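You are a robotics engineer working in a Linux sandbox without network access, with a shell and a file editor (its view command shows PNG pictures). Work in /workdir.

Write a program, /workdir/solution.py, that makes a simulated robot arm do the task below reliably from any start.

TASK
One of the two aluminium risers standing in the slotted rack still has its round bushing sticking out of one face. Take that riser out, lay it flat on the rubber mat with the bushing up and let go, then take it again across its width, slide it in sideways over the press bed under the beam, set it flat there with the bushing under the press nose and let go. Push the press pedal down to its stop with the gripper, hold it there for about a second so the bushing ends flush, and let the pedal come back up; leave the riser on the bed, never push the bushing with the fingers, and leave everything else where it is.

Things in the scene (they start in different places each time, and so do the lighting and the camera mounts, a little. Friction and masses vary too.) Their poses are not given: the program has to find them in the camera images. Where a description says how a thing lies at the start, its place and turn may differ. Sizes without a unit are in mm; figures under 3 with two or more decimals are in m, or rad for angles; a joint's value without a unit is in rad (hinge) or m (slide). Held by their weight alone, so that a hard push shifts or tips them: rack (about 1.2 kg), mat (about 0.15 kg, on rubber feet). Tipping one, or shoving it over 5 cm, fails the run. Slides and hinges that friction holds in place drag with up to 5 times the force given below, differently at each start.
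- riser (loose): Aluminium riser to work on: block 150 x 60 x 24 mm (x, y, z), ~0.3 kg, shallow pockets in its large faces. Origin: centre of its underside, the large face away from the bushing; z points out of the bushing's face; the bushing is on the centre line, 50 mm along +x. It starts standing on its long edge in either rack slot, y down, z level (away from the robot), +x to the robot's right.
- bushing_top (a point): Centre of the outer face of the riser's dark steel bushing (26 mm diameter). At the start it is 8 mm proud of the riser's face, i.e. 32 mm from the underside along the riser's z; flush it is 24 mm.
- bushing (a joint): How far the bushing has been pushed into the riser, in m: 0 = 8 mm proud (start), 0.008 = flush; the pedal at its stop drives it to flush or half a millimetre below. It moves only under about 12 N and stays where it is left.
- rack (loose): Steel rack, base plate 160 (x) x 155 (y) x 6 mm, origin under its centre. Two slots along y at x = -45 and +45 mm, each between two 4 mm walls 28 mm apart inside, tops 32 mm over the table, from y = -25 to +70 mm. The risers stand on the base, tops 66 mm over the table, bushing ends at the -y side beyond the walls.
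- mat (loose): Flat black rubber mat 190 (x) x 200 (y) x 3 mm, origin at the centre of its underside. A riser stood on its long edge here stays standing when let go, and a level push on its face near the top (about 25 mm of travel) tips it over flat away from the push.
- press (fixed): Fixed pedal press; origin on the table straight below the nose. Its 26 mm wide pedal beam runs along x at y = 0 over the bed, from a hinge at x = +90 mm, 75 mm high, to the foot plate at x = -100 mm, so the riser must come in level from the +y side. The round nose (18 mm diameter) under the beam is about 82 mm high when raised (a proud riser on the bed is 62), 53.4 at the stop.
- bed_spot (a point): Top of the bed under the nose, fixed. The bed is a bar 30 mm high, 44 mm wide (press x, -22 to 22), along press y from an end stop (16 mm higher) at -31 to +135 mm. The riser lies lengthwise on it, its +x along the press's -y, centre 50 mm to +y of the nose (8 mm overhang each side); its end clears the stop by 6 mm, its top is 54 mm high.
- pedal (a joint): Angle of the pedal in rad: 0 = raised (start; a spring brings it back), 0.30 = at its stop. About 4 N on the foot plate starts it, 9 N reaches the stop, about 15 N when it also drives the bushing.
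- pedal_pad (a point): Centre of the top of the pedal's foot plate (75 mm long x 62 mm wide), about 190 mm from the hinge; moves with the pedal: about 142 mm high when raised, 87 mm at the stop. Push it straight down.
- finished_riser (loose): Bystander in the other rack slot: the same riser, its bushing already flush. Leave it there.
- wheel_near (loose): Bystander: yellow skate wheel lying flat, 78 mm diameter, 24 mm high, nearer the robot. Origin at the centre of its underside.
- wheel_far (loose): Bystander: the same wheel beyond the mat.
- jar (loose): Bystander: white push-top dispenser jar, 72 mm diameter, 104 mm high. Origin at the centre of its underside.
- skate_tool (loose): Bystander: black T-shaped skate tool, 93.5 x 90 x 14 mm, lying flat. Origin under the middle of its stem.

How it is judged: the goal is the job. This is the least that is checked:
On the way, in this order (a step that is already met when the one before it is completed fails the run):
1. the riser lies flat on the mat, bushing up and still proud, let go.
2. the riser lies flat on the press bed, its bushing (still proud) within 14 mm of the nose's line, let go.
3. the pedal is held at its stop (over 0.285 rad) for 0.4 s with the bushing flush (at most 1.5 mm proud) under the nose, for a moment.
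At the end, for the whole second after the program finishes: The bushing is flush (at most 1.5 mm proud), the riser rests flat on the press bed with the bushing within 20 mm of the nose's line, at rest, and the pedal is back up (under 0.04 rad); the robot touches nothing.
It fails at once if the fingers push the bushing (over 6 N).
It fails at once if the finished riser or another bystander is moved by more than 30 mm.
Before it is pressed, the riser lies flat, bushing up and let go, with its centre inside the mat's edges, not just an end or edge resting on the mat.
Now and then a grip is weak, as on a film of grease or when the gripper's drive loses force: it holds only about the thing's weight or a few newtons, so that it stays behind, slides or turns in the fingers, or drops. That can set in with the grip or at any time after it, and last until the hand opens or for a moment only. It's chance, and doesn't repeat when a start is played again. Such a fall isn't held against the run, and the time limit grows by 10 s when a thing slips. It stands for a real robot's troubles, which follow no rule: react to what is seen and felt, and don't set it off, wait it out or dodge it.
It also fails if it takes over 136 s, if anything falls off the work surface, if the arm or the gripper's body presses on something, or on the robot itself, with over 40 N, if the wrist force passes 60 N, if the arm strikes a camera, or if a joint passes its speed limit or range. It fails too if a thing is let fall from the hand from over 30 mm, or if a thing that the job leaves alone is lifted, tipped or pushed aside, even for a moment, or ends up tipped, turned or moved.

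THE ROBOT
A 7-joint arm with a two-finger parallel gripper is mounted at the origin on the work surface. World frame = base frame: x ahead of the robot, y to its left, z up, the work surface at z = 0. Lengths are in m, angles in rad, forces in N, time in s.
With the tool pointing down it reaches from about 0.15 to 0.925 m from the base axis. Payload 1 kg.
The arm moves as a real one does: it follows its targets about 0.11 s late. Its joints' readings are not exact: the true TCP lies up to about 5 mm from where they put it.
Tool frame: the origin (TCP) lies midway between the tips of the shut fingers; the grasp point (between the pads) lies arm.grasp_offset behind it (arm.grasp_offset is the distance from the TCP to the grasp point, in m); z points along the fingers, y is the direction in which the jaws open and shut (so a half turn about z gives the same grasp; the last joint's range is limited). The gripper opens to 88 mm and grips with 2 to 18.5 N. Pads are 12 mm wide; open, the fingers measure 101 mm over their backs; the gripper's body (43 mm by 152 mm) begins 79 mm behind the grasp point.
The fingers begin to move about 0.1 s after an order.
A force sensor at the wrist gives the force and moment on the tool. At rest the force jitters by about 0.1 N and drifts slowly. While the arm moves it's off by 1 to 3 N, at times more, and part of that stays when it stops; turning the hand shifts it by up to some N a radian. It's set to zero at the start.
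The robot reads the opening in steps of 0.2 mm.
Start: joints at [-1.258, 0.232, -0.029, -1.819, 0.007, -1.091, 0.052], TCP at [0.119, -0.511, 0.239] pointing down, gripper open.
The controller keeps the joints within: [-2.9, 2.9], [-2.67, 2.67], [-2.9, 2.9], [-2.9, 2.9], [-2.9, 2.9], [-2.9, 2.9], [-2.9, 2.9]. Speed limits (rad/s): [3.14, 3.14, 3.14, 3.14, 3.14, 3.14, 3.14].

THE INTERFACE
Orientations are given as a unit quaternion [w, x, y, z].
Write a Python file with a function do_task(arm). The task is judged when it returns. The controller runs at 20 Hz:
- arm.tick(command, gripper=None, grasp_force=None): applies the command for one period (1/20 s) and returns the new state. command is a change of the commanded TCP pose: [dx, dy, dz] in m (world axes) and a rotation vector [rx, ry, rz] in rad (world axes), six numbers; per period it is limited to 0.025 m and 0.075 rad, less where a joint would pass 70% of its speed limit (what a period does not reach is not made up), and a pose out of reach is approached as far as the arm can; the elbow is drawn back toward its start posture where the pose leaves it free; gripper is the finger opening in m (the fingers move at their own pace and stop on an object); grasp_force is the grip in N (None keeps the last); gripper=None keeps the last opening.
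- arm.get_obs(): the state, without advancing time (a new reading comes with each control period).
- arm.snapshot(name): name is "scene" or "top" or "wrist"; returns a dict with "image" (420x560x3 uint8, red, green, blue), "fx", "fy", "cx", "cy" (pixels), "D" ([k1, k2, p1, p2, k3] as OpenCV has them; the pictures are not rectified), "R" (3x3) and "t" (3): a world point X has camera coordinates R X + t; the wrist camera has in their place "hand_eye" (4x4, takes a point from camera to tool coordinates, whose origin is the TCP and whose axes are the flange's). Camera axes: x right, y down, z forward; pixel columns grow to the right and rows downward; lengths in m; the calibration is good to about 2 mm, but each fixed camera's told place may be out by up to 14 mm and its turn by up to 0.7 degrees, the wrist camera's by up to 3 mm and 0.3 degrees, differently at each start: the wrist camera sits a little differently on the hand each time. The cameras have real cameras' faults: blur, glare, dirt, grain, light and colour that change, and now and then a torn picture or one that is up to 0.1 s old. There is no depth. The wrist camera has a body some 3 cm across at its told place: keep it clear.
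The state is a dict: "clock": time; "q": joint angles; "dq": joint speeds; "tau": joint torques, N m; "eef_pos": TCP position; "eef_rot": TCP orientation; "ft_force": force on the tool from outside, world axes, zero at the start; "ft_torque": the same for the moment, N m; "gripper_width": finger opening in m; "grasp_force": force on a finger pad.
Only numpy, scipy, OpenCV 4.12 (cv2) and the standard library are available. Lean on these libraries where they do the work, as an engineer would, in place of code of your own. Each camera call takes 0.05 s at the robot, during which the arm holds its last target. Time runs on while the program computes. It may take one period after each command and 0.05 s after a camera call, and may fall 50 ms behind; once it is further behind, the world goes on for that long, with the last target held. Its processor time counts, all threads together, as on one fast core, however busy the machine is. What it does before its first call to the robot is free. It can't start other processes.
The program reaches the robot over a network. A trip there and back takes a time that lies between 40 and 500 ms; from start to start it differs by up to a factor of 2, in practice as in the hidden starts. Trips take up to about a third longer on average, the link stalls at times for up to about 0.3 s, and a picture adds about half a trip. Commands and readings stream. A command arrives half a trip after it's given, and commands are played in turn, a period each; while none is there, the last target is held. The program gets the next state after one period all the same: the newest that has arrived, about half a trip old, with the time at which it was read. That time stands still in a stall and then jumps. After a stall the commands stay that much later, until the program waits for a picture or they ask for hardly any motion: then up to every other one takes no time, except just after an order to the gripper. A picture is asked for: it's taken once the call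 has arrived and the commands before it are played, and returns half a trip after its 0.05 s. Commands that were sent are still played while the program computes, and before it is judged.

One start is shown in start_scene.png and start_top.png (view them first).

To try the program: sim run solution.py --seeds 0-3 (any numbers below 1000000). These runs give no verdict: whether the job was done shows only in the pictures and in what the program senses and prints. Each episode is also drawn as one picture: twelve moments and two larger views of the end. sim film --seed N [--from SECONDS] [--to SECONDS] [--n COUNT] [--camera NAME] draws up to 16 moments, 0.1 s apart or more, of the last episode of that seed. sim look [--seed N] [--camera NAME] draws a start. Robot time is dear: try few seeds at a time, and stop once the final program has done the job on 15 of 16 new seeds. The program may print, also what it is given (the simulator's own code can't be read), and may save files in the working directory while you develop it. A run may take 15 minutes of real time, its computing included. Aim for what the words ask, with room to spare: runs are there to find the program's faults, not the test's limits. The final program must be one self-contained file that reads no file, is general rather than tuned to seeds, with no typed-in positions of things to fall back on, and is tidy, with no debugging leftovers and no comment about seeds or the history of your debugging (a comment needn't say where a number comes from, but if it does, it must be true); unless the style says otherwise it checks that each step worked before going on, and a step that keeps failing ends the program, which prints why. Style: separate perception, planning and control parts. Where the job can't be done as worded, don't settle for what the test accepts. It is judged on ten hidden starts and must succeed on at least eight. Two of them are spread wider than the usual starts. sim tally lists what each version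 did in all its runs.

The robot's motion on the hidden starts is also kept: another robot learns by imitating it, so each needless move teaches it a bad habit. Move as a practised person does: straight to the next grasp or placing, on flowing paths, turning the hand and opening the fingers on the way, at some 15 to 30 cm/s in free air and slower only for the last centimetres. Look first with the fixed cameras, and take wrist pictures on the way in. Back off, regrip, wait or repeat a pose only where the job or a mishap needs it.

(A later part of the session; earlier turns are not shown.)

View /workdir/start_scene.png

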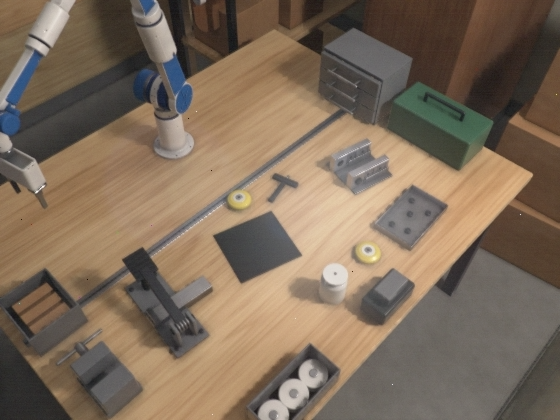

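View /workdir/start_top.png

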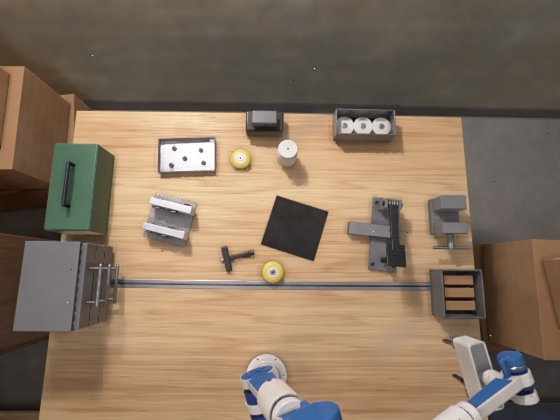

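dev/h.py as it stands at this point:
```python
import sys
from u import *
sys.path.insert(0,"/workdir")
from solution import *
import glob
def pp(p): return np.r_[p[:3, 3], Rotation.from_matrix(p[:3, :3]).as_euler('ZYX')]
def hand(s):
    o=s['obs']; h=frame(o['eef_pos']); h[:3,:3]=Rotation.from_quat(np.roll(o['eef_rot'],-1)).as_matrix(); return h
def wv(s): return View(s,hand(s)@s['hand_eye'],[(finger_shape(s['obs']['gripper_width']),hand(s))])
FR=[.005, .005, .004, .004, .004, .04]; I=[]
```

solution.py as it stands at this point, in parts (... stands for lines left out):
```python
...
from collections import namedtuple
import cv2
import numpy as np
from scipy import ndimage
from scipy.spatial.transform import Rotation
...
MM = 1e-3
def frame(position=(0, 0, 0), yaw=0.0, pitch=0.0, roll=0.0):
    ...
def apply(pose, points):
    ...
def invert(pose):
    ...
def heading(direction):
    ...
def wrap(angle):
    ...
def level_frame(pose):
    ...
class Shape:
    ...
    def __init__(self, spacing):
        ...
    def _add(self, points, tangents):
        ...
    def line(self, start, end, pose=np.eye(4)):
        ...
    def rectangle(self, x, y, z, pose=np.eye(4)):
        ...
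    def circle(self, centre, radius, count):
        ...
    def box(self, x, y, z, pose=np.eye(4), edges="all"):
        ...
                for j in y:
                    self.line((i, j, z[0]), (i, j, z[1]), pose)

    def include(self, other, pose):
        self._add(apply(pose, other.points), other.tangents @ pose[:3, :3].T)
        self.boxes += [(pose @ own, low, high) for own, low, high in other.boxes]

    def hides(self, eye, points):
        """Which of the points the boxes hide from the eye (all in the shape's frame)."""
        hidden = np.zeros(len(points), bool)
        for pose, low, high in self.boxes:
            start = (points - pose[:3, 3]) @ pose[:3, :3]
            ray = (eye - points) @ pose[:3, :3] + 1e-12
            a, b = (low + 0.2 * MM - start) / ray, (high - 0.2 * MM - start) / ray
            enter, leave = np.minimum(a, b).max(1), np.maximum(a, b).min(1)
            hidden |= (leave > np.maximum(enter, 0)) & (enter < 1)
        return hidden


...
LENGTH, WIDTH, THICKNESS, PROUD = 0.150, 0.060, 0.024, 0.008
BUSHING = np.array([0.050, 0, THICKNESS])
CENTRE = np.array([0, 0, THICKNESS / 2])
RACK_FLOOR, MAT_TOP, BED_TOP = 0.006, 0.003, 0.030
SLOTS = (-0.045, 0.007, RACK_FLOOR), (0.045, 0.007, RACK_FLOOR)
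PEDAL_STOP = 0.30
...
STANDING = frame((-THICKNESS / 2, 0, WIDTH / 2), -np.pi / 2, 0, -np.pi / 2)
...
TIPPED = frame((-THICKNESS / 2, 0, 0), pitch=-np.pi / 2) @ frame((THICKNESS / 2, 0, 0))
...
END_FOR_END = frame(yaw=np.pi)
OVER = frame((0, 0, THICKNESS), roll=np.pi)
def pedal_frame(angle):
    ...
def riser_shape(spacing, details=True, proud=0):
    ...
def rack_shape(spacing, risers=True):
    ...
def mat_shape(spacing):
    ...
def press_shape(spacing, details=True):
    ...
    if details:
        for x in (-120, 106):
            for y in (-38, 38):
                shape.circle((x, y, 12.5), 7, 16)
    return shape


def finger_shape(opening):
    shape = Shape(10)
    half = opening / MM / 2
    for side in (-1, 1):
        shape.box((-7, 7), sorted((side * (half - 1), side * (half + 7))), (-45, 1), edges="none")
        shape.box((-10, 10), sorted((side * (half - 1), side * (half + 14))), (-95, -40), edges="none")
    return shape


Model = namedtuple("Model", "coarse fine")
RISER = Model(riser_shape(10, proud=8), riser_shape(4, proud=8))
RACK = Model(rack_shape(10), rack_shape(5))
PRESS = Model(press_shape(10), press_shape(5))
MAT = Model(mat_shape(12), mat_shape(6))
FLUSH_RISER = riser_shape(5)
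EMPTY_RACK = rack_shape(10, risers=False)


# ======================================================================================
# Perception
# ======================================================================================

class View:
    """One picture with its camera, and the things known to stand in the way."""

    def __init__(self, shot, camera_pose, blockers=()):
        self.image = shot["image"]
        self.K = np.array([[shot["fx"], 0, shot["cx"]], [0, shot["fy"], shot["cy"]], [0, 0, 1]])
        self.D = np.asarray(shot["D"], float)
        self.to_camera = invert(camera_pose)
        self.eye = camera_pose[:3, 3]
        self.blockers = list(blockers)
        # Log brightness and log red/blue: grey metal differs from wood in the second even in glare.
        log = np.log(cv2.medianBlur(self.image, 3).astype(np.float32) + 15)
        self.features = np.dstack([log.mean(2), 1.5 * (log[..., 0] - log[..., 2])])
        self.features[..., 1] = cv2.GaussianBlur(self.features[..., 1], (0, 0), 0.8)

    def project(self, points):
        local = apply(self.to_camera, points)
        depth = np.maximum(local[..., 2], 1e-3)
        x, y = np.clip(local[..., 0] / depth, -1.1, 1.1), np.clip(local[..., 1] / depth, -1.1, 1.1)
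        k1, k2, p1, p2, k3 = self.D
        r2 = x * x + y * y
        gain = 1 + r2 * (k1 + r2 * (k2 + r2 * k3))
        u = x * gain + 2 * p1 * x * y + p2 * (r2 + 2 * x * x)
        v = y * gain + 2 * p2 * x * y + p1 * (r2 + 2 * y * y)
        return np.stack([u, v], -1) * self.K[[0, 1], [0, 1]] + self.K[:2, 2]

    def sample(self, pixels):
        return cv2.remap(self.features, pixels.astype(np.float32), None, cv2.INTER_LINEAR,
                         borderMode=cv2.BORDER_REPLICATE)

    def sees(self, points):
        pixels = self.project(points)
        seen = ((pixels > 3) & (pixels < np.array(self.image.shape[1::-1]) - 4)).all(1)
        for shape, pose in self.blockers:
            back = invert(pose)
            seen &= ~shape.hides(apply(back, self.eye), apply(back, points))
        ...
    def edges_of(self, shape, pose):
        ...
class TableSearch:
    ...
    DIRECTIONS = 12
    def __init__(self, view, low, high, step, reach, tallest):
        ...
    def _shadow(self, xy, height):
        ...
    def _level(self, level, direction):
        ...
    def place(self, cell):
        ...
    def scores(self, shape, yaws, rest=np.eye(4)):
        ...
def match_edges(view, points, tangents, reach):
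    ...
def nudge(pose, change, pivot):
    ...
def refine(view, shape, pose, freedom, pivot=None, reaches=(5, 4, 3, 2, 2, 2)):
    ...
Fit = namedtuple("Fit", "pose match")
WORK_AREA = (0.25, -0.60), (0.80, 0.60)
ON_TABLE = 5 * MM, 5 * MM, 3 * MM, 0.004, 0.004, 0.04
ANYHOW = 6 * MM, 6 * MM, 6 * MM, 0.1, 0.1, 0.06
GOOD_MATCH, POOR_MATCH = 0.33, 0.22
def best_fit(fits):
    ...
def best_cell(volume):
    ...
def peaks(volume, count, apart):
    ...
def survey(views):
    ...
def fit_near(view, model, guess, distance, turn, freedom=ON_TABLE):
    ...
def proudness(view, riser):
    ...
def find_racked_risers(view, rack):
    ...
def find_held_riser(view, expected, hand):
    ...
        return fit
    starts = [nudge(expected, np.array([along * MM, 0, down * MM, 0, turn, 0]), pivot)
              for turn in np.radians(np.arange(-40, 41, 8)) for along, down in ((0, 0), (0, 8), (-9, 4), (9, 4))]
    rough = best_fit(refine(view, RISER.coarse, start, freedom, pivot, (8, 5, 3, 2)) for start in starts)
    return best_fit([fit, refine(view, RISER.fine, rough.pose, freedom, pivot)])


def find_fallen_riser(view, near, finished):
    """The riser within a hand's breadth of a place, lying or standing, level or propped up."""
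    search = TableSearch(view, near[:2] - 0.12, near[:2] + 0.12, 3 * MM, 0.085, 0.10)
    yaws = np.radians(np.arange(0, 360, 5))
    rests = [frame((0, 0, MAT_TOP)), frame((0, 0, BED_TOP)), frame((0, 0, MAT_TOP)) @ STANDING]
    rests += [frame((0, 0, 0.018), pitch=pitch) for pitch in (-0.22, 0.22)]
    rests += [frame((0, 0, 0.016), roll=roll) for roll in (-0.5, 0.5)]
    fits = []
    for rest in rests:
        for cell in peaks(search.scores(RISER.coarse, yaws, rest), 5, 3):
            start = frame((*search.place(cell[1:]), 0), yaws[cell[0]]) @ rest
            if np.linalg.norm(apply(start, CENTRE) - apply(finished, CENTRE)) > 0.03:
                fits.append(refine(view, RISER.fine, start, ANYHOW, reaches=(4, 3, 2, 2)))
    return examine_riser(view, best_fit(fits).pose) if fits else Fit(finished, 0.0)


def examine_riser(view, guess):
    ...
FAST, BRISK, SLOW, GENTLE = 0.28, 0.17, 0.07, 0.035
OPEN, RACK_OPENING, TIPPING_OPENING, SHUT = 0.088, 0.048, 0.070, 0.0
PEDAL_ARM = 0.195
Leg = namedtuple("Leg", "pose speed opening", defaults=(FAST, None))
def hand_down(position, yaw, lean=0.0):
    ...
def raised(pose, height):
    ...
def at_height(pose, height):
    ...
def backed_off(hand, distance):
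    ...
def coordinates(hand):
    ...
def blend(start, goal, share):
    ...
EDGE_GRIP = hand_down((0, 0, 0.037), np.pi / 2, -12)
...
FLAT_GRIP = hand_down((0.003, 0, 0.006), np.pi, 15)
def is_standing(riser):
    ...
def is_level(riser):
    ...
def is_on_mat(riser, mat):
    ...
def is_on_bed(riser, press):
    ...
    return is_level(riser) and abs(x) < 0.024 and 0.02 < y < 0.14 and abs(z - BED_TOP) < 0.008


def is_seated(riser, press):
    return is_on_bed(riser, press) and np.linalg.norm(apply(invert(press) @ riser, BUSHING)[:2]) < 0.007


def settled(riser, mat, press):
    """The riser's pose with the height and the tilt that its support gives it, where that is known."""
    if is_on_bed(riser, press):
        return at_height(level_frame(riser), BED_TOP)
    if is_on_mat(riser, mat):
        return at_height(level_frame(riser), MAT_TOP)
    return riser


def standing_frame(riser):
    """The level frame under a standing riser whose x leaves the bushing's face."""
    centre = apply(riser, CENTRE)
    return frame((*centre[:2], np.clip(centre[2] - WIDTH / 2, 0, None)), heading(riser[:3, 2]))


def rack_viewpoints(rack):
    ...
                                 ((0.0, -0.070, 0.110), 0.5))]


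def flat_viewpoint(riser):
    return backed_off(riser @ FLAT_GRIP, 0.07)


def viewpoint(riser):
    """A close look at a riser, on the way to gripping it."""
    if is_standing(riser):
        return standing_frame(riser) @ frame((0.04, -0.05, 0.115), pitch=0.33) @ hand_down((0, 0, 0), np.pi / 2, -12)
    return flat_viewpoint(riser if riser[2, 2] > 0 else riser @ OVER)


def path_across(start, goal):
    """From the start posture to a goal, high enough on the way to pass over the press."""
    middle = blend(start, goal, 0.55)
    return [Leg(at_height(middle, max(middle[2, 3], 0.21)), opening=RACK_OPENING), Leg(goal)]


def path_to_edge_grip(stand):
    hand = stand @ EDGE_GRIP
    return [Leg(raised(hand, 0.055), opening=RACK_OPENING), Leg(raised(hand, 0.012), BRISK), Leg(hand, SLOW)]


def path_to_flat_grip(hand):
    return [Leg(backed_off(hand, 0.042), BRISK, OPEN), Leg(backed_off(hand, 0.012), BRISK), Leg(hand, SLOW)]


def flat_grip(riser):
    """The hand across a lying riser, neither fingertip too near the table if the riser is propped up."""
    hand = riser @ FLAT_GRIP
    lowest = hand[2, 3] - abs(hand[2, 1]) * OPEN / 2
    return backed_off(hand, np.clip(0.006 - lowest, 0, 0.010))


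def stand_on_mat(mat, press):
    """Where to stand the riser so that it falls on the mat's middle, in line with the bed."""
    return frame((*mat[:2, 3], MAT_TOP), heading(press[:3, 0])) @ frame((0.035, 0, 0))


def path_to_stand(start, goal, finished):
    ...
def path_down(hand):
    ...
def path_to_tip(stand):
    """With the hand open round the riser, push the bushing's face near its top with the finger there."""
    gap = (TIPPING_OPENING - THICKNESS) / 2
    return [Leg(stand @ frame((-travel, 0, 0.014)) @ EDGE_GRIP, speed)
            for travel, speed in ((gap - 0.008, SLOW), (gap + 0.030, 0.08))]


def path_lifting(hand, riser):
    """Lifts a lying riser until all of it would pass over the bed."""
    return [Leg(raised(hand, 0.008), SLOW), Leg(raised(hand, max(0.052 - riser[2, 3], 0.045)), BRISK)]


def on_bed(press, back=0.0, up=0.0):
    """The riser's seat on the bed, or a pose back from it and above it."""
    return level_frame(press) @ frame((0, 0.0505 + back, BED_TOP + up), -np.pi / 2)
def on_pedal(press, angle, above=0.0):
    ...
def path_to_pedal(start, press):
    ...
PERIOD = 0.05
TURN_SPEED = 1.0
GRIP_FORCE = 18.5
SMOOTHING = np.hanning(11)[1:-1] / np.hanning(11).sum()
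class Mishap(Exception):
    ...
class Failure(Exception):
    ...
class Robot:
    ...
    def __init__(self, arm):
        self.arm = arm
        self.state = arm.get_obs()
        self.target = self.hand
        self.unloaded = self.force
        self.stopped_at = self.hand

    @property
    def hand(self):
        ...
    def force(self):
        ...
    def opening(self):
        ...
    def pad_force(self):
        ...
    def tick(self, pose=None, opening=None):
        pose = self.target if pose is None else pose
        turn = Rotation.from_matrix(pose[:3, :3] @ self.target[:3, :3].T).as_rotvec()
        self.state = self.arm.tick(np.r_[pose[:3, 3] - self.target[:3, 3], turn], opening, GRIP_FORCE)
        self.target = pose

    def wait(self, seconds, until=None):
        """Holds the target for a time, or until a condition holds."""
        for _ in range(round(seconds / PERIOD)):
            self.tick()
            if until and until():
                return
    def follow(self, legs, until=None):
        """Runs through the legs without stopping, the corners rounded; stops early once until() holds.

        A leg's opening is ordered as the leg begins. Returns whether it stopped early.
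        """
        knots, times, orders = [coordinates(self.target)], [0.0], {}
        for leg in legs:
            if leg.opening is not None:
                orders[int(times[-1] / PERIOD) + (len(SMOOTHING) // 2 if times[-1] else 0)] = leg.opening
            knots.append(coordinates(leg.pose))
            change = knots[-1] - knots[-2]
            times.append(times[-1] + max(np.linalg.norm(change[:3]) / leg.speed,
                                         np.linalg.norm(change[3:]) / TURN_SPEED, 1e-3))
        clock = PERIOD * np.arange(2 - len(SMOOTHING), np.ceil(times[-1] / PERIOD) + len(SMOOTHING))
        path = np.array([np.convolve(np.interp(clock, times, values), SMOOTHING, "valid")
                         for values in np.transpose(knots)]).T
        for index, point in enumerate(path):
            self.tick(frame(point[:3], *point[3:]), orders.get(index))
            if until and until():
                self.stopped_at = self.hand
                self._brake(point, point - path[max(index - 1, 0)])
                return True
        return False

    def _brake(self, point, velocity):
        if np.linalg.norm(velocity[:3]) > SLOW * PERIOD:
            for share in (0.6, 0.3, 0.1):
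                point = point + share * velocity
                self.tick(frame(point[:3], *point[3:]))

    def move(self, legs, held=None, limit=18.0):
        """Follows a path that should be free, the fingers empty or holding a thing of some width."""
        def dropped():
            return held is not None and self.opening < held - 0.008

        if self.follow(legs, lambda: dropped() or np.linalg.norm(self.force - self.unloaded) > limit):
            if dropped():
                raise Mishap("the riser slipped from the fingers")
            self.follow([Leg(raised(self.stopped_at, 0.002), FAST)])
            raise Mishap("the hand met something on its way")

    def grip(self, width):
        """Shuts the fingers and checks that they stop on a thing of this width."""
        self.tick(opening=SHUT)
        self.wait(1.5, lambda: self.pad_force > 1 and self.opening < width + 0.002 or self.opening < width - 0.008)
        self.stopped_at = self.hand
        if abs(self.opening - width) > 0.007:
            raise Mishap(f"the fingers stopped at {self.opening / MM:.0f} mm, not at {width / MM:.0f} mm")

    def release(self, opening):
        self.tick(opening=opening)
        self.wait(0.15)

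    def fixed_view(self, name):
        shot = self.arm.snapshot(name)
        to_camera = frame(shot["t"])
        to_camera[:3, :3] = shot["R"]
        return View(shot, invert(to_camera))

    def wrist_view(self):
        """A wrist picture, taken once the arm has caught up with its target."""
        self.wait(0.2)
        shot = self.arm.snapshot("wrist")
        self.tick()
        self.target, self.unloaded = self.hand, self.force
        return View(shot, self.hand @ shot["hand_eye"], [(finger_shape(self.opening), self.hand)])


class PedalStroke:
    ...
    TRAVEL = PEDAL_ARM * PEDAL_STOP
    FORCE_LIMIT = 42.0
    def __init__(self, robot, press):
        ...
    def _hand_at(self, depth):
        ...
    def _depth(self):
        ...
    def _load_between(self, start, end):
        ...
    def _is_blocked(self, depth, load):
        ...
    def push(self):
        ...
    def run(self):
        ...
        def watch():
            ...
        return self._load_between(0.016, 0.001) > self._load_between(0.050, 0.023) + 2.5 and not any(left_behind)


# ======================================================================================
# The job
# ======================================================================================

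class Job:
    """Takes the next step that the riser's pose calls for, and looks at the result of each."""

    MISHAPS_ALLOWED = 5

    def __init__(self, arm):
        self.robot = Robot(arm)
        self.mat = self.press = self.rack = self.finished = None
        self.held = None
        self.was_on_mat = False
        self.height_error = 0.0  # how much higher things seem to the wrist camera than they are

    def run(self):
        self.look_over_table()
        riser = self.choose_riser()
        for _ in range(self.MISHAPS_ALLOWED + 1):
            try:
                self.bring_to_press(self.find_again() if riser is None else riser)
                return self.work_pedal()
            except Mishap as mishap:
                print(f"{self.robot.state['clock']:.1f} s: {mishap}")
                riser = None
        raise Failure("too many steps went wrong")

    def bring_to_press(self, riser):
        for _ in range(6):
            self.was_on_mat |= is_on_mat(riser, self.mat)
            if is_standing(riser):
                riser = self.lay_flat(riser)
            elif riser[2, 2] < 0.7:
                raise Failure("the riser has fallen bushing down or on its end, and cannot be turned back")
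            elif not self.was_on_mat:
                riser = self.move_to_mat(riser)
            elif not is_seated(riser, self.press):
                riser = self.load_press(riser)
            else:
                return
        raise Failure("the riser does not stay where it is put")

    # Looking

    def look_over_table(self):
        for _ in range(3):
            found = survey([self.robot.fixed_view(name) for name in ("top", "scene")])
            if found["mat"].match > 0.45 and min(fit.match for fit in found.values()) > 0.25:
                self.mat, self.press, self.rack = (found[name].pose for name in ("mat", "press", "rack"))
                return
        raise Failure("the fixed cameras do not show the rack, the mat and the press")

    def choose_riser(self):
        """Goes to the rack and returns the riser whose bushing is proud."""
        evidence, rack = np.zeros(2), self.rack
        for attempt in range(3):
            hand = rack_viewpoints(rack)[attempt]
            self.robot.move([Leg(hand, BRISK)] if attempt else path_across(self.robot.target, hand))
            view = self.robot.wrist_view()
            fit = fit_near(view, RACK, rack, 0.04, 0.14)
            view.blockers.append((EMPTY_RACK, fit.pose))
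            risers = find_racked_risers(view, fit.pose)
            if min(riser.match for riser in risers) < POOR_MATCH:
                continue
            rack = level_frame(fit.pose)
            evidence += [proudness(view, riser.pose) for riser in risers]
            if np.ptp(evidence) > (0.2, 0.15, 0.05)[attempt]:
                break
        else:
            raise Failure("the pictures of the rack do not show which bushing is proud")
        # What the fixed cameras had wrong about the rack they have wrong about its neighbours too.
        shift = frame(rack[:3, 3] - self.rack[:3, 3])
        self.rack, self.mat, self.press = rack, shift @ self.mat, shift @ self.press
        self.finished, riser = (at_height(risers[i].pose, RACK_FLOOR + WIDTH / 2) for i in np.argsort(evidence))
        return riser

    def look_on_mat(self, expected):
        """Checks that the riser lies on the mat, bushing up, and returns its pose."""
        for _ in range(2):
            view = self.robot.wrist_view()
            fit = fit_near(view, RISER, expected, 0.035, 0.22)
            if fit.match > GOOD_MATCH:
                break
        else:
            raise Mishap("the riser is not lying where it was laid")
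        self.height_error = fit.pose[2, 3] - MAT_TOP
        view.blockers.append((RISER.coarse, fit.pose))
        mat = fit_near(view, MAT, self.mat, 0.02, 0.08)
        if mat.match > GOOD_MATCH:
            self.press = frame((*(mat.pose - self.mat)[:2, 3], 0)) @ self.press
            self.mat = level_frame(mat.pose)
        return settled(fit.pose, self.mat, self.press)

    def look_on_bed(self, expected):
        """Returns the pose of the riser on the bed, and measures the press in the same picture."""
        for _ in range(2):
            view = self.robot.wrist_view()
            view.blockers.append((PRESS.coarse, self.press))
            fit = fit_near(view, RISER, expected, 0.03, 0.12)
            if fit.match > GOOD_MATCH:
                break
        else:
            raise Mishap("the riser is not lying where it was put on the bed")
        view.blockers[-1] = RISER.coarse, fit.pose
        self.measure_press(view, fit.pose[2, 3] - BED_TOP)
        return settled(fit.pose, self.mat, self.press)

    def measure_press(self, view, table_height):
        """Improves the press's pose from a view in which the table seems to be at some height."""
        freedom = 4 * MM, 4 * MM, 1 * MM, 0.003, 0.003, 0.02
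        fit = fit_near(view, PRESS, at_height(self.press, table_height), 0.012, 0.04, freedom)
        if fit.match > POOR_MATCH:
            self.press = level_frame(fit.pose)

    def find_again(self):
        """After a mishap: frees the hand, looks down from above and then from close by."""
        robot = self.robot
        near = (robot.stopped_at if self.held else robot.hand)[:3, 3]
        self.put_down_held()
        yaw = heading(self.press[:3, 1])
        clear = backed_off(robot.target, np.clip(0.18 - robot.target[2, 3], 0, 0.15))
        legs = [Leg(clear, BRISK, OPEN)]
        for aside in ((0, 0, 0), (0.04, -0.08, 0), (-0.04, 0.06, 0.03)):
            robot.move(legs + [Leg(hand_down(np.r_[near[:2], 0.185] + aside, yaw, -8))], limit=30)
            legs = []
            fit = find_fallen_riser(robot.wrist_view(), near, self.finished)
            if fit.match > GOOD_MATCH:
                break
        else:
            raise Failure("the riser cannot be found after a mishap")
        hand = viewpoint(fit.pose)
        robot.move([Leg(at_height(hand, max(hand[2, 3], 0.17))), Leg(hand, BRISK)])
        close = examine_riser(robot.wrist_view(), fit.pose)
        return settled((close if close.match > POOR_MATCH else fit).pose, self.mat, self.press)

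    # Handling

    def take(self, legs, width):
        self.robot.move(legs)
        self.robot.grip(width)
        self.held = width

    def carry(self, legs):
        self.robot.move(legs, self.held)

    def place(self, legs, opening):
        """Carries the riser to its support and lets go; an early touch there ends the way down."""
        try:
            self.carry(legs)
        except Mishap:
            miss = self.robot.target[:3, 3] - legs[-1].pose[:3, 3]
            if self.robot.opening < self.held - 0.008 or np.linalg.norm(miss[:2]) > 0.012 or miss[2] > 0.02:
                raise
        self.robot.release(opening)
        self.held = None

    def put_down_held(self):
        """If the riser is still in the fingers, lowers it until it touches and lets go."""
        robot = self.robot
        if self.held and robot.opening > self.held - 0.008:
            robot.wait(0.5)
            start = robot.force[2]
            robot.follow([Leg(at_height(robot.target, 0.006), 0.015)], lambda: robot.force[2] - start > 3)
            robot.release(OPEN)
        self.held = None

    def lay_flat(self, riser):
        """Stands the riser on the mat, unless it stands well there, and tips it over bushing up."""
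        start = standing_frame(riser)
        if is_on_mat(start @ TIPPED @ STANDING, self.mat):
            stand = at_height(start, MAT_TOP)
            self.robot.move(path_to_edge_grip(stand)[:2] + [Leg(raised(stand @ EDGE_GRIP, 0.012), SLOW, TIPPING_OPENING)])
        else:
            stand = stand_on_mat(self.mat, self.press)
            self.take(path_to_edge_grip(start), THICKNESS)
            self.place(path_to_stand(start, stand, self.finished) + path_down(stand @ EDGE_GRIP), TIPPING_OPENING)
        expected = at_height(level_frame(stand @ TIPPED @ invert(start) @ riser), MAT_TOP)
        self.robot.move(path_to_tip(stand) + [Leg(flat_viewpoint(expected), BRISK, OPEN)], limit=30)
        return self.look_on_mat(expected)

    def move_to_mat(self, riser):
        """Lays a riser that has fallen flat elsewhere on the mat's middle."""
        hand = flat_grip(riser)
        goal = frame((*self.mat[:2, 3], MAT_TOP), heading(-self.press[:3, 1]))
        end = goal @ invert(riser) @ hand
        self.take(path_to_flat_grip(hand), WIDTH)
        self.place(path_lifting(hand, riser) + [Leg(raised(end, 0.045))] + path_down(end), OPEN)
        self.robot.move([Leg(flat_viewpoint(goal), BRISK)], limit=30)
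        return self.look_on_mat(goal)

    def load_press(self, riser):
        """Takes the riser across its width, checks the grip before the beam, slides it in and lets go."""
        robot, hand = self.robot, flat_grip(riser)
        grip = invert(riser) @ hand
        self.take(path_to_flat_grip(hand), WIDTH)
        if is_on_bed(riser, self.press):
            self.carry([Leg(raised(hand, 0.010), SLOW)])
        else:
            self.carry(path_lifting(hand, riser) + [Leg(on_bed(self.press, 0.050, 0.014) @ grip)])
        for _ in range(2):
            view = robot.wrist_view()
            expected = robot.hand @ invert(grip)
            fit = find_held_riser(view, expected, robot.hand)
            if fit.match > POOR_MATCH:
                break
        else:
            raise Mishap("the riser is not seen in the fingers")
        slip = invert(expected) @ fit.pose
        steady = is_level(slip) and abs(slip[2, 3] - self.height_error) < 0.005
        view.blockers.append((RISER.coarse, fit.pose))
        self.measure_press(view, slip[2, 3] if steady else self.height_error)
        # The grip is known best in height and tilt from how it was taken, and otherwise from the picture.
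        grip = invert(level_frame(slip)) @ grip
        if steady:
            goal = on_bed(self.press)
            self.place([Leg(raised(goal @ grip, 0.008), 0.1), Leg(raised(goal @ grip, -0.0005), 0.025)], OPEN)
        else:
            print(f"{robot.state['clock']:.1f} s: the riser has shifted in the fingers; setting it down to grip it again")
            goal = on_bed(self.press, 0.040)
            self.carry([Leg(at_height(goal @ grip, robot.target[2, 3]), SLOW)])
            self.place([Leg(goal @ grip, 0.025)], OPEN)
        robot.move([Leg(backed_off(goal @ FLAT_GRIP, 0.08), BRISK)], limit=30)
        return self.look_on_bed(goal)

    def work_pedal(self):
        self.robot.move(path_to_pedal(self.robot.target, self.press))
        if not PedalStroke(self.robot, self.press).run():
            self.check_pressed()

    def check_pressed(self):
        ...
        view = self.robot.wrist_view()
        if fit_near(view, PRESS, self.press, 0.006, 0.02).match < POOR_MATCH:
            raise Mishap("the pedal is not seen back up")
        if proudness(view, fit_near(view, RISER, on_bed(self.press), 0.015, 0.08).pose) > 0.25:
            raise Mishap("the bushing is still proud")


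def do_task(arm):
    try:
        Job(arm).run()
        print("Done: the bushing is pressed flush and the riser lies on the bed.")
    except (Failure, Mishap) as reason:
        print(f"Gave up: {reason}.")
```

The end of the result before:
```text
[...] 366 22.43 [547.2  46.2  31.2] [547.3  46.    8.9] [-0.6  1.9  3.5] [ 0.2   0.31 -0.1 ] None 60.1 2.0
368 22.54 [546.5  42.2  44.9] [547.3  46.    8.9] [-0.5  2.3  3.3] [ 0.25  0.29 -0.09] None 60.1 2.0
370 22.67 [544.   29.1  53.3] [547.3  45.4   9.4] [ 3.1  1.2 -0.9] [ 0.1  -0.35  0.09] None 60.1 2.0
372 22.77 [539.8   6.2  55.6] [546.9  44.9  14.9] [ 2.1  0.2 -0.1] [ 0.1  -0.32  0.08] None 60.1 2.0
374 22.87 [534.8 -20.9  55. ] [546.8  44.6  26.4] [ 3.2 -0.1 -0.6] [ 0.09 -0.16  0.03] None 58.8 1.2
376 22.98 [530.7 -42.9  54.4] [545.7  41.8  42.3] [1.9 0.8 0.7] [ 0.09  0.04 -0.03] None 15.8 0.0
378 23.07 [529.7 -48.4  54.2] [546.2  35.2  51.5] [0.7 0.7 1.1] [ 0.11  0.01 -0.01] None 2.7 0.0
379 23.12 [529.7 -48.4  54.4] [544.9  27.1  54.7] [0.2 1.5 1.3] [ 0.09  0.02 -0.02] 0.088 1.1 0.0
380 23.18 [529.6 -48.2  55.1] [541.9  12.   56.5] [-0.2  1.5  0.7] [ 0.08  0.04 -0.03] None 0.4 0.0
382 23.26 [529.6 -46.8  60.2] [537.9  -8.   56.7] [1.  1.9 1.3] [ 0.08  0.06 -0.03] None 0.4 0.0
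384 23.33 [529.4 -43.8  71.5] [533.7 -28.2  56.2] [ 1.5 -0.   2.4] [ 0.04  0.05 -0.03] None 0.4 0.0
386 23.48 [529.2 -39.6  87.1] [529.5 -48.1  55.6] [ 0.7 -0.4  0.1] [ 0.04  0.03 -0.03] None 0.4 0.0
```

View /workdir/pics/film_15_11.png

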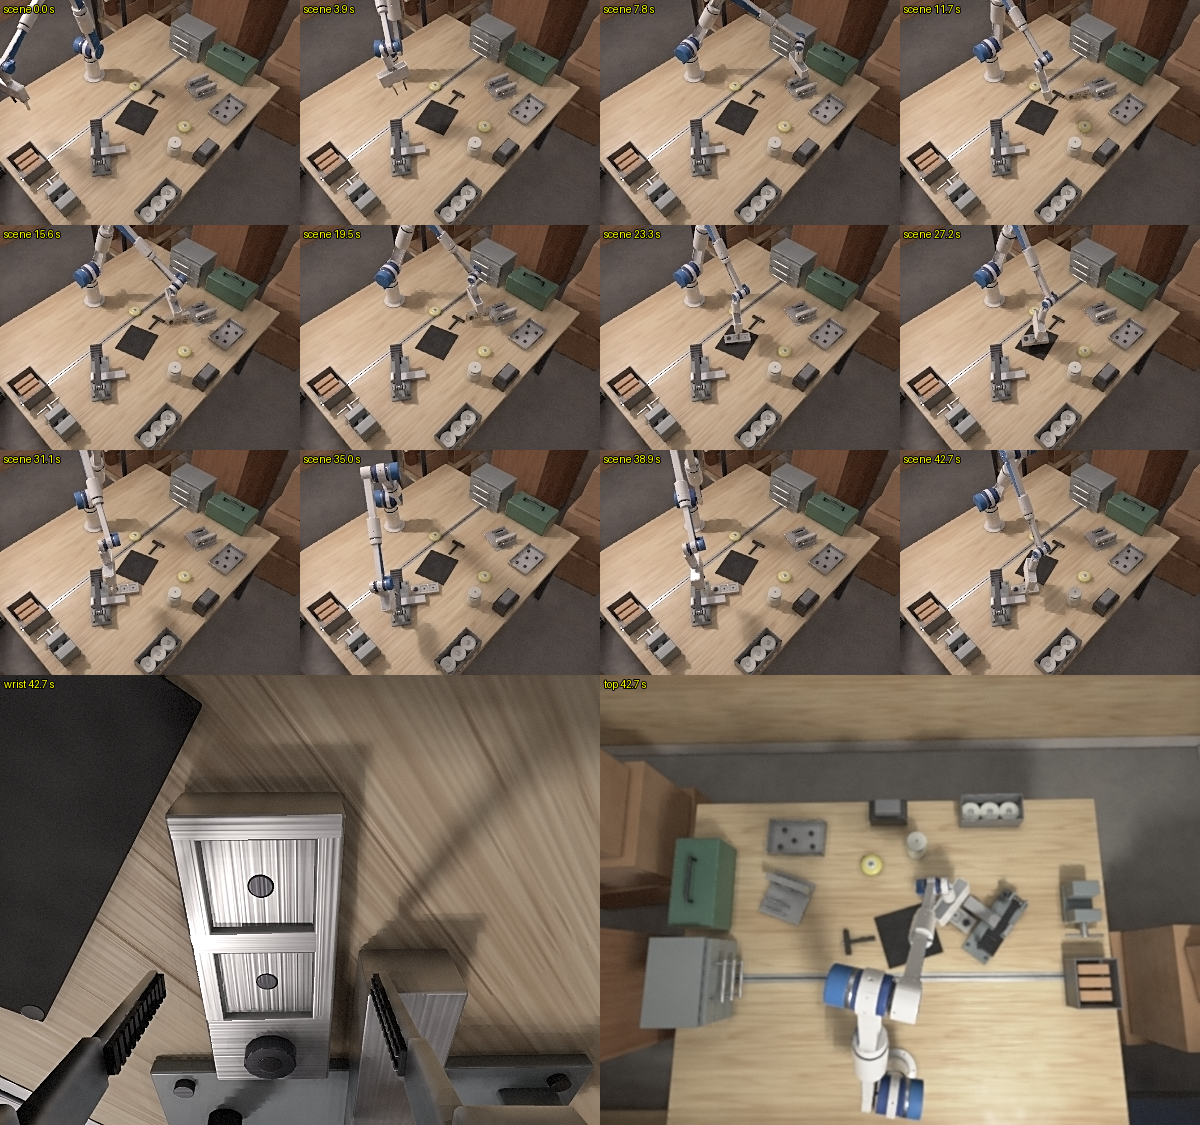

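```bash
cd /workdir; python3 - <<'E'
s=open('solution.py').read()
def rep(a,b,n=1):
    global s
    assert s.count(a)==n,(a,s.count(a)); s=s.replace(a,b)
def between(a,b,new):
    global s
    i=s.index(a); j=s.index(b,i); s=s[:i]+new+s[j:]
rep('''    def hides(self, eye, points):''','''    def contains(self, points, margin=0.0):
        """Whether any of the points (in the shape's frame) is in a box grown by the margin."""
        return any(((low - margin < local) & (local < high + margin)).all(1).any()
                   for pose, low, high in self.boxes for local in [(points - pose[:3, 3]) @ pose[:3, :3]])

    def hides(self, eye, points):''')
between("def finger_shape","Model = namedtuple",'''def hand_shape(opening):
    """The fingers, the gripper's body and the wrist camera, in the tool frame."""
    shape = Shape(8)
    half = opening / MM / 2
    for side in (-1, 1):
        shape.box((-6.5, 6.5), sorted((side * half, side * (half + 7))), (-45, 0))
        shape.box((-10, 10), sorted((side * half, side * (half + 14))), (-90, -45))
    shape.box((-22, 22), (-76, 76), (-150, -90))
    shape.box((66, 99), (-2, 31), (-180, -152))
    return shape


''')
rep("finger_shape(self.opening)","hand_shape(self.opening)")
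rep('''EMPTY_RACK = rack_shape(10, risers=False)
''','''EMPTY_RACK = rack_shape(10, risers=False)
RISER_INSIDE = (np.indices((15, 6, 2)).reshape(3, -1).T * (10, 10, 14) + (-70, -25, 5)) * MM


class Layout:
    """Where the things are that stay put."""

    def __init__(self, mat, press, rack):
        self.mat, self.press, self.rack = mat, press, rack
        self.finished = None

    def solids(self):
        return [(PRESS.coarse, self.press), (EMPTY_RACK, self.rack), (FLUSH_RISER, self.finished)]

    def meets(self, points, margin=0.0):
        return any(shape.contains(apply(invert(pose), points), margin) for shape, pose in self.solids())

    def support_under(self, point):
        """The height of what a riser with its centre at this point rests on."""
        x, y, _ = apply(invert(self.press), point)
        if abs(x) < 0.024 and -0.03 < y < 0.137:
            return BED_TOP
        for pose, half, height in ((self.rack, 0.08, RACK_FLOOR), (self.mat, 0.1, MAT_TOP)):
            if np.abs(apply(invert(pose), point)[:2]).max() < half:
                return height
        return 0.0

    def settle(self, riser):
        """A riser that lies or stands about level, put exactly on its support; any other as it is."""
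        centre = apply(riser, CENTRE)
        for axis, half in ((1, WIDTH / 2), (2, THICKNESS / 2)):
            height = self.support_under(centre) + half
            if abs(riser[2, axis]) > np.cos(np.radians(5)) and abs(centre[2] - height) < 0.010:
                roll = np.round(np.arctan2(riser[2, 1], riser[2, 2]) / (np.pi / 2)) * np.pi / 2
                return frame((*centre[:2], height), heading(riser[:3, 0]), 0, roll) @ frame(-CENTRE)
        return riser
''')
between("def find_fallen_riser","# =====",'''def find_fallen_riser(view, near, layout):
    """The riser within a hand's breadth of a place, lying or standing, level or propped up.

    From above its faces look alike, so it is returned bushing up or standing as it did in the rack.
    """
    search = TableSearch(view, near[:2] - 0.12, near[:2] + 0.12, 3 * MM, 0.085, 0.10)
    yaws = np.radians(np.arange(0, 360, 5))
    rests = [frame((0, 0, MAT_TOP)), frame((0, 0, BED_TOP)), frame((0, 0, MAT_TOP)) @ STANDING]
    rests += [frame((0, 0, 0.018), pitch=pitch) for pitch in (-0.22, 0.22)]
    rests += [frame((0, 0, 0.016), roll=roll) for roll in (-0.5, 0.5)]
    fits = [Fit(np.eye(4), 0.0)]
    for rest in rests:
        starts = [frame((*search.place(cell[1:]), 0), yaws[cell[0]]) @ rest
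                  for cell in peaks(search.scores(RISER.coarse, yaws, rest), 16, 3)]
        starts = [start for start in starts if not layout.meets(apply(start, RISER_INSIDE), -6 * MM)]
        fits += [Fit(*refine(view, FLUSH_RISER, start, ANYHOW, reaches=(4, 3, 2, 2))) for start in starts[:4]]
    block = best_fit(fit for fit in fits if not layout.meets(apply(fit.pose, RISER_INSIDE), -3 * MM))
    pose = best_fit(refine(view, FLUSH_RISER, block.pose @ turn, ANYHOW) for turn in (np.eye(4), END_FOR_END)).pose
    return Fit(pose @ OVER if pose[2, 1] > 0.8 else pose, block.match)


def examine_riser(view, guess, layout):
    """Fits a fallen riser from close by, and tells its ends and its faces apart."""
    flush = Model(RISER.coarse, FLUSH_RISER)
    fits = []
    for start in (guess, guess @ END_FOR_END):
        fits.append(refine(view, FLUSH_RISER, start, ANYHOW, reaches=(8, 6, 4, 3, 2, 2)))
        fits.append(refine(view, FLUSH_RISER, fit_near(view, flush, layout.settle(start), 0.016, 0.08).pose, ANYHOW))
    pose, match = best_fit(fits)
    shown = pose if apply(invert(pose), view.eye)[2] > THICKNESS / 2 else pose @ OVER
    return Fit(shown if proudness(view, shown) >= 0 else shown @ OVER, match)


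''')
between("def settled(","def standing_frame","")
between("def viewpoint(","def path_across",'''def is_clear(hand, opening, layout, margin):
    return not layout.meets(apply(hand, hand_shape(opening).points), margin)


def viewpoint(riser, layout):
    """A close look at a fallen riser, on the way to gripping it."""
    hand = flat_viewpoint(riser)
    if is_standing(riser):
        hand = standing_frame(riser) @ frame((0.04, -0.05, 0.115), pitch=0.33) @ hand_down((0, 0, 0), np.pi / 2, -12)
    while not is_clear(hand, OPEN, layout, 0.015):
        hand = raised(hand, 0.02)
    return hand


''')
between("def path_to_flat_grip","def stand_on_mat",'''def flat_grip(riser, layout):
    """The hand's pose and opening across a lying riser, as near its middle as there is room; or None."""
    for along in (0, -0.012, 0.012, -0.024, -0.036):
        for opening in (OPEN, 0.072):
            hand = riser @ frame((along, 0, 0)) @ FLAT_GRIP
            lowest_tip = hand[2, 3] - abs(hand[2, 1]) * opening / 2
            hand = backed_off(hand, np.clip(0.008 - lowest_tip, 0, 0.010))
            if all(is_clear(backed_off(hand, back), opening, layout, 0.004) for back in (0, 0.02, 0.04)):
                return hand, opening
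    return None


def path_to_flat_grip(hand, opening):
    return [Leg(backed_off(hand, 0.045), BRISK, opening), Leg(backed_off(hand, 0.012), BRISK), Leg(hand, SLOW)]


''')
# control
rep("        self.stopped_at = self.hand\n        if abs(self.opening","        if abs(self.opening")
rep("        self.unloaded = self.force\n        self.stopped_at = self.hand\n","        self.unloaded = self.force\n")
rep("                self.stopped_at = self.hand\n","")
rep('''        self.target = pose

''','''        self.target = pose
        if self.held and self.pad_force > 0.3 and not self.has_dropped():
            self.last_held_at = self.state["eef_pos"]

    def has_dropped(self):
        return self.held is not None and self.opening < self.held - 0.008

''')
rep("        self.unloaded = self.force\n\n","        self.unloaded = self.force\n        self.held = None  # the width of the thing in the fingers\n        self.last_held_at = None\n\n")
between("    def move(self","    def fixed_view",'''    def check_grip(self):
        if self.has_dropped():
            raise Mishap("the riser slipped from the fingers")

    def move(self, legs, limit=18.0):
        """Follows a path that should be free, watching the wrist force and the grip."""
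        if self.follow(legs, lambda: self.has_dropped() or np.linalg.norm(self.force - self.unloaded) > limit):
            self.check_grip()
            self.follow([Leg(raised(self.hand, 0.002))])
            raise Mishap("the hand met something on its way")

    def grip(self, width):
        """Shuts the fingers and checks that they stop on a thing of this width."""
        self.held, self.last_held_at = width, self.state["eef_pos"]
        self.tick(opening=SHUT)
        self.wait(1.5, lambda: self.has_dropped() or self.pad_force > 1 and self.opening < width + 0.002)
        if abs(self.opening - width) > 0.007:
            raise Mishap(f"the fingers stopped at {self.opening / MM:.0f} mm, not at {width / MM:.0f} mm")

    def release(self, opening):
        self.held = None
        self.tick(opening=opening)
        self.wait(0.15)

    def place(self, legs, opening):
        """Carries the thing to its support and lets go; an early touch there ends the way down."""
        try:
            self.move(legs)
        except Mishap:
            miss = self.target[:3, 3] - legs[-1].pose[:3, 3]
            if self.has_dropped() or np.linalg.norm(miss[:2]) > 0.012 or miss[2] > 0.02:
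                raise
        self.release(opening)

    def put_down(self):
        """If a thing is still in the fingers, lowers it until it touches and lets go."""
        if self.held and not self.has_dropped():
            self.wait(0.5)
            start = self.force[2]
            if self.follow([Leg(at_height(self.target, 0.008), 0.008)], lambda: self.force[2] - start > 2.5):
                self.tick(self.hand)
            self.release(min(self.held + 0.015, OPEN))
        self.held = None

''')
between("class Job:","def do_task",'''class Job:
    """Takes the next step that the riser's pose calls for, and looks at the result of each."""

    MISHAPS_ALLOWED = 5

    def __init__(self, arm):
        self.robot = Robot(arm)
        self.layout = None
        self.was_on_mat = False
        self.height_error = 0.0  # how much higher things seem to the wrist camera than they are

    def report(self, news):
        print(f"{self.robot.state['clock']:.1f} s: {news}")

    def run(self):
        self.look_over_table()
        riser = self.choose_riser()
        for _ in range(self.MISHAPS_ALLOWED + 1):
            try:
                self.bring_to_press(self.find_again() if riser is None else riser)
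                self.work_pedal()
                return
            except Mishap as mishap:
                self.report(mishap)
                riser = None
        raise Failure("too many steps went wrong")

    def bring_to_press(self, riser):
        for _ in range(7):
            self.was_on_mat |= is_on_mat(riser, self.layout.mat)
            if is_standing(riser):
                riser = self.lay_flat(riser)
            elif riser[2, 2] < 0.6:
                raise Failure("the riser has fallen bushing down and cannot be turned back")
            elif self.was_on_mat and is_seated(riser, self.layout.press):
                return
            else:
                grip = self.take_flat(riser)
                near_middle = abs(grip[0, 3]) < 0.018
                riser = self.load_press(riser, grip) if self.was_on_mat and near_middle else self.lay_on_mat(riser, grip)
        raise Failure("the riser does not stay where it is put")

    # Looking

    def look_over_table(self):
        for _ in range(3):
            found = survey([self.robot.fixed_view(name) for name in ("top", "scene")])
            if found["mat"].match > 0.4 and min(fit.match for fit in found.values()) > 0.2:
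                self.layout = Layout(**{name: fit.pose for name, fit in found.items()})
                return
        raise Failure("the fixed cameras do not show the rack, the mat and the press")

    def choose_riser(self):
        """Goes to the rack and returns the riser whose bushing is proud."""
        layout = self.layout
        evidence, rack = np.zeros(2), layout.rack
        for attempt, enough in enumerate((0.25, 0.2, 0.05)):
            hand = rack_viewpoints(rack)[attempt]
            self.robot.move([Leg(hand, BRISK)] if attempt else path_across(self.robot.target, hand))
            view = self.robot.wrist_view()
            fit = fit_near(view, RACK, rack, 0.04, 0.14)
            view.blockers.append((EMPTY_RACK, fit.pose))
            risers = find_racked_risers(view, fit.pose)
            if min(riser.match for riser in risers) > POOR_MATCH:
                rack = level_frame(fit.pose)
                evidence += [proudness(view, riser.pose) for riser in risers]
                if np.ptp(evidence) > enough:
                    break
        else:
            raise Failure("the pictures of the rack do not show which bushing is proud")
        # What the fixed cameras had wrong about the rack they have wrong about its neighbours too.
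        shift = frame(rack[:3, 3] - layout.rack[:3, 3])
        layout.rack, layout.mat, layout.press = rack, shift @ layout.mat, shift @ layout.press
        layout.finished, riser = (at_height(risers[i].pose, RACK_FLOOR + WIDTH / 2) for i in np.argsort(evidence))
        return riser

    def look_at_laid(self, expected, where):
        """A wrist view of a riser that should be lying bushing up, and its pose in that view."""
        for _ in range(2):
            view = self.robot.wrist_view()
            view.blockers.append((PRESS.coarse, self.layout.press))
            fit = fit_near(view, RISER, expected, 0.035, 0.2)
            if fit.match > GOOD_MATCH:
                view.blockers[-1] = RISER.coarse, fit.pose
                self.height_error = np.clip(fit.pose[2, 3] - expected[2, 3], -0.007, 0.007)
                return view, fit.pose
        raise Mishap(f"the riser is not lying where it was put on the {where}")

    def look_on_mat(self, expected):
        """Returns the riser's pose, and corrects the mat and the press beyond it from the same picture."""
        layout = self.layout
        view, riser = self.look_at_laid(expected, "mat")
        mat = fit_near(view, MAT, layout.mat, 0.02, 0.08)
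        if mat.match > GOOD_MATCH:
            layout.press = frame((*(mat.pose - layout.mat)[:2, 3], 0)) @ layout.press
            layout.mat = level_frame(mat.pose)
        return layout.settle(riser)

    def look_on_bed(self, expected):
        """Returns the riser's pose, and measures the press in the same picture."""
        view, riser = self.look_at_laid(expected, "bed")
        self.measure_press(view, self.height_error)
        return self.layout.settle(riser)

    def look_in_hand(self, grip):
        """Returns how the riser lies off its planned place in the hand, and whether it has kept its grip."""
        for _ in range(2):
            view = self.robot.wrist_view()
            self.robot.check_grip()
            expected = self.robot.hand @ invert(grip)
            fit = find_held_riser(view, expected, self.robot.hand)
            if fit.match > POOR_MATCH:
                slip = invert(expected) @ fit.pose
                steady = is_level(slip) and abs(slip[2, 3] - self.height_error) < 0.005
                view.blockers.append((RISER.coarse, fit.pose))
                self.measure_press(view, slip[2, 3] if steady else self.height_error)
                return slip, steady
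        raise Mishap("the riser is not seen in the fingers")

    def measure_press(self, view, table_height):
        """Improves the press's pose from a view in which the table seems to be at some height."""
        freedom = 4 * MM, 4 * MM, 1 * MM, 0.003, 0.003, 0.02
        fit = fit_near(view, PRESS, at_height(self.layout.press, table_height), 0.014, 0.04, freedom)
        if fit.match > POOR_MATCH:
            self.layout.press = level_frame(fit.pose)

    def find_again(self):
        """After a mishap: frees the hand, looks down from above and then from close by."""
        robot, layout = self.robot, self.layout
        robot.put_down()
        near = robot.hand[:3, 3] if robot.last_held_at is None else np.array(robot.last_held_at)
        legs = [Leg(backed_off(robot.target, np.clip(0.175 - robot.target[2, 3], 0, 0.17)), BRISK, OPEN)]
        for aside in ((0, 0, 0), (0.04, -0.08, 0), (-0.04, 0.06, 0.03)):
            above = hand_down(np.r_[near[:2], 0.185] + aside, heading(layout.press[:3, 1]), -8)
            robot.move(legs + [Leg(above)], limit=30)
            view, legs = robot.wrist_view(), []
            view.blockers += layout.solids()
            rough = find_fallen_riser(view, near, layout)
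            if rough.match > GOOD_MATCH:
                hand = viewpoint(rough.pose, layout)
                robot.move([Leg(at_height(hand, max(hand[2, 3], 0.17))), Leg(hand, BRISK)])
                view = robot.wrist_view()
                view.blockers += layout.solids()
                fit = examine_riser(view, rough.pose, layout)
                if fit.match > GOOD_MATCH:
                    return layout.settle(fit.pose)
                legs = [Leg(at_height(robot.target, 0.185))]
        raise Failure("the riser cannot be found after a mishap")

    # Handling

    def lay_flat(self, riser):
        """Stands the riser on the mat, unless it stands well there, and tips it over bushing up."""
        robot, layout = self.robot, self.layout
        start = standing_frame(riser)
        if is_on_mat(start @ TIPPED @ STANDING, layout.mat):
            stand = start
            robot.move(path_to_edge_grip(stand, TIPPING_OPENING)[:-1])
        else:
            stand = stand_on_mat(layout.mat, layout.press)
            robot.move(path_to_edge_grip(start, RACK_OPENING))
            robot.grip(THICKNESS)
            robot.place(path_to_stand(start, stand, layout.finished) + path_down(stand @ EDGE_GRIP), TIPPING_OPENING)
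        expected = at_height(level_frame(stand @ TIPPED @ invert(start) @ riser), MAT_TOP)
        robot.move(path_to_tip(stand) + [Leg(flat_viewpoint(expected), BRISK, OPEN)], limit=30)
        return self.look_on_mat(expected)

    def take_flat(self, riser):
        """Grips the lying riser across its width; returns the hand's pose in the riser's frame."""
        plan = flat_grip(riser, self.layout)
        if plan is None:
            raise Failure("the riser lies where the fingers have no room to grip it")
        self.robot.move(path_to_flat_grip(*plan))
        self.robot.grip(WIDTH)
        return invert(riser) @ plan[0]

    def lay_on_mat(self, riser, grip):
        """Lays a riser that had fallen flat elsewhere on the mat's middle."""
        goal = frame((*self.layout.mat[:2, 3], MAT_TOP), heading(-self.layout.press[:3, 1]))
        self.robot.place(path_lifting(riser, grip) + [Leg(raised(goal @ grip, 0.045))] + path_down(goal @ grip), OPEN)
        self.robot.move([Leg(flat_viewpoint(goal), BRISK)], limit=30)
        return self.look_on_mat(goal)

    def load_press(self, riser, grip):
        """Carries the riser to the beam, checks the grip there, slides it in and lets go."""
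        robot, layout = self.robot, self.layout
        if is_on_bed(riser, layout.press):
            robot.move([Leg(raised(riser @ grip, 0.010), SLOW)])
        else:
            robot.move(path_lifting(riser, grip) + [Leg(on_bed(layout.press, 0.050, 0.014) @ grip)])
        slip, steady = self.look_in_hand(grip)
        # The grip's height and tilt are known best from how it was taken, the rest from the picture.
        grip = invert(level_frame(slip)) @ grip
        if steady:
            goal = on_bed(layout.press)
            robot.place([Leg(raised(goal @ grip, 0.008), 0.1), Leg(raised(goal @ grip, -0.0005), 0.025)], OPEN)
        else:
            self.report("the riser has shifted in the fingers; setting it down to grip it again")
            goal = on_bed(layout.press, 0.040)
            sunk = np.clip(self.height_error - slip[2, 3], 0, 0.012)
            robot.place([Leg(at_height(goal @ grip, robot.target[2, 3]), SLOW), Leg(raised(goal @ grip, sunk), 0.02)], OPEN)
        robot.move([Leg(backed_off(goal @ grip, 0.08), BRISK)], limit=30)
        return self.look_on_bed(goal)

    def work_pedal(self):
        self.robot.move(path_to_pedal(self.robot.target, self.layout.press))
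        if not PedalStroke(self.robot, self.layout.press).run():
            self.check_pressed()

    def check_pressed(self):
        """When the feel of the stroke leaves a doubt, looks at the pedal and the bushing."""
        press = self.layout.press
        self.robot.move([Leg(backed_off(on_bed(press) @ FLAT_GRIP, 0.14))])
        view = self.robot.wrist_view()
        if fit_near(view, PRESS, press, 0.006, 0.02).match < POOR_MATCH:
            raise Mishap("the pedal is not seen back up")
        if proudness(view, fit_near(view, RISER, on_bed(press), 0.015, 0.08).pose) > 0.25:
            raise Mishap("the bushing is still proud")


''')
rep('''def path_to_edge_grip(stand):''','''def path_to_edge_grip(stand, opening):''')
rep("Leg(raised(hand, 0.055), opening=RACK_OPENING)","Leg(raised(hand, 0.055), FAST, opening)")
rep('''def path_lifting(hand, riser):
    """Lifts a lying riser until all of it would pass over the bed."""
''','''def path_lifting(riser, grip):
    """Lifts a lying riser until all of it would pass over the bed."""
    hand = riser @ grip
''')
open('solution.py','w').write(s)
E
sed -i 's/finger_shape/hand_shape/' dev/h.py
cat > dev/t8.py <<'E'
from h import *
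import time
# nominal grips must be clear
L=Layout(frame((.5,0,0)),frame((.5,-.3,0)),frame((.5,.3,0))); L.finished=L.rack@frame(SLOTS[0])@STANDING
for r in (on_bed(L.press),on_bed(L.press,-.005),frame((.5,0,.003),-1.57),L.press@frame((-.062,.14,0),-1.57)):
    t=time.time(); g=flat_grip(r,L); print(None if g is None else (pp(invert(r)@g[0]),g[1]),time.time()-t)
log,sh=pickle.load(open('data/run_22751465.pkl','rb'))
v=wv(sh[2]); f=survey([view(s) for s in sh[:2]]); rk=fit_near(v,RACK,f['rack'].pose,.04,.14).pose; rs=find_racked_risers(v,rk); d=frame(level_frame(rk)[:3,3]-f['rack'].pose[:3,3])
L=Layout(d@f['mat'].pose,d@f['press'].pose,level_frame(rk)); L.finished=at_height(rs[0].pose,.036)
for i,near in((3,(.58,.29,0)),(6,(.55,.04,0))):
    v=wv(sh[i]); v.blockers+=L.solids(); t=time.time(); r=find_fallen_riser(v,np.array(near),L); print(pp(r.pose),r.match,time.time()-t); I.append(draw(v,[(RISER.fine,r.pose)]))
    v=wv(sh[i+1]); v.blockers+=L.solids(); r=examine_riser(v,r.pose,L); print(pp(r.pose),r.match,pp(L.settle(r.pose))); I.append(draw(v,[(RISER.fine,r.pose)]))
E
python3 dev/t8.py
```

```text
(array([0.003 , 0.    , 0.006 , 3.1416, 0.2618, 3.1416]), 0.088) 0.006112575531005859
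(array([0.003 , 0.    , 0.006 , 3.1416, 0.2618, 3.1416]), 0.088) 0.005806922912597656
(array([ 0.003 , -0.    ,  0.006 ,  3.1416,  0.2618,  3.1416]), 0.088) 0.005751371383666992
(array([-0.0095, -0.    ,  0.0079,  3.1416,  0.2618,  3.1416]), 0.088) 0.009124755859375
[ 0.6088  0.3058  0.0298  1.5108  0.085  -1.5358] 0.6655567309914965 0.4588630199432373
[ 0.5868  0.3088  0.0328 -1.6365 -0.0039 -1.5212] 0.4978892372219326 [ 0.5868  0.3088  0.036  -1.6365  0.     -1.5708]
[ 0.5451  0.0485  0.0054 -1.5236  0.0053 -0.0194] 0.7929725143812738 0.45642757415771484
[ 0.5454  0.0485  0.0035 -1.5246 -0.0044 -0.0143] 0.5981497609057166 [ 0.5456  0.0486  0.003  -1.5246  0.      0.    ]
```

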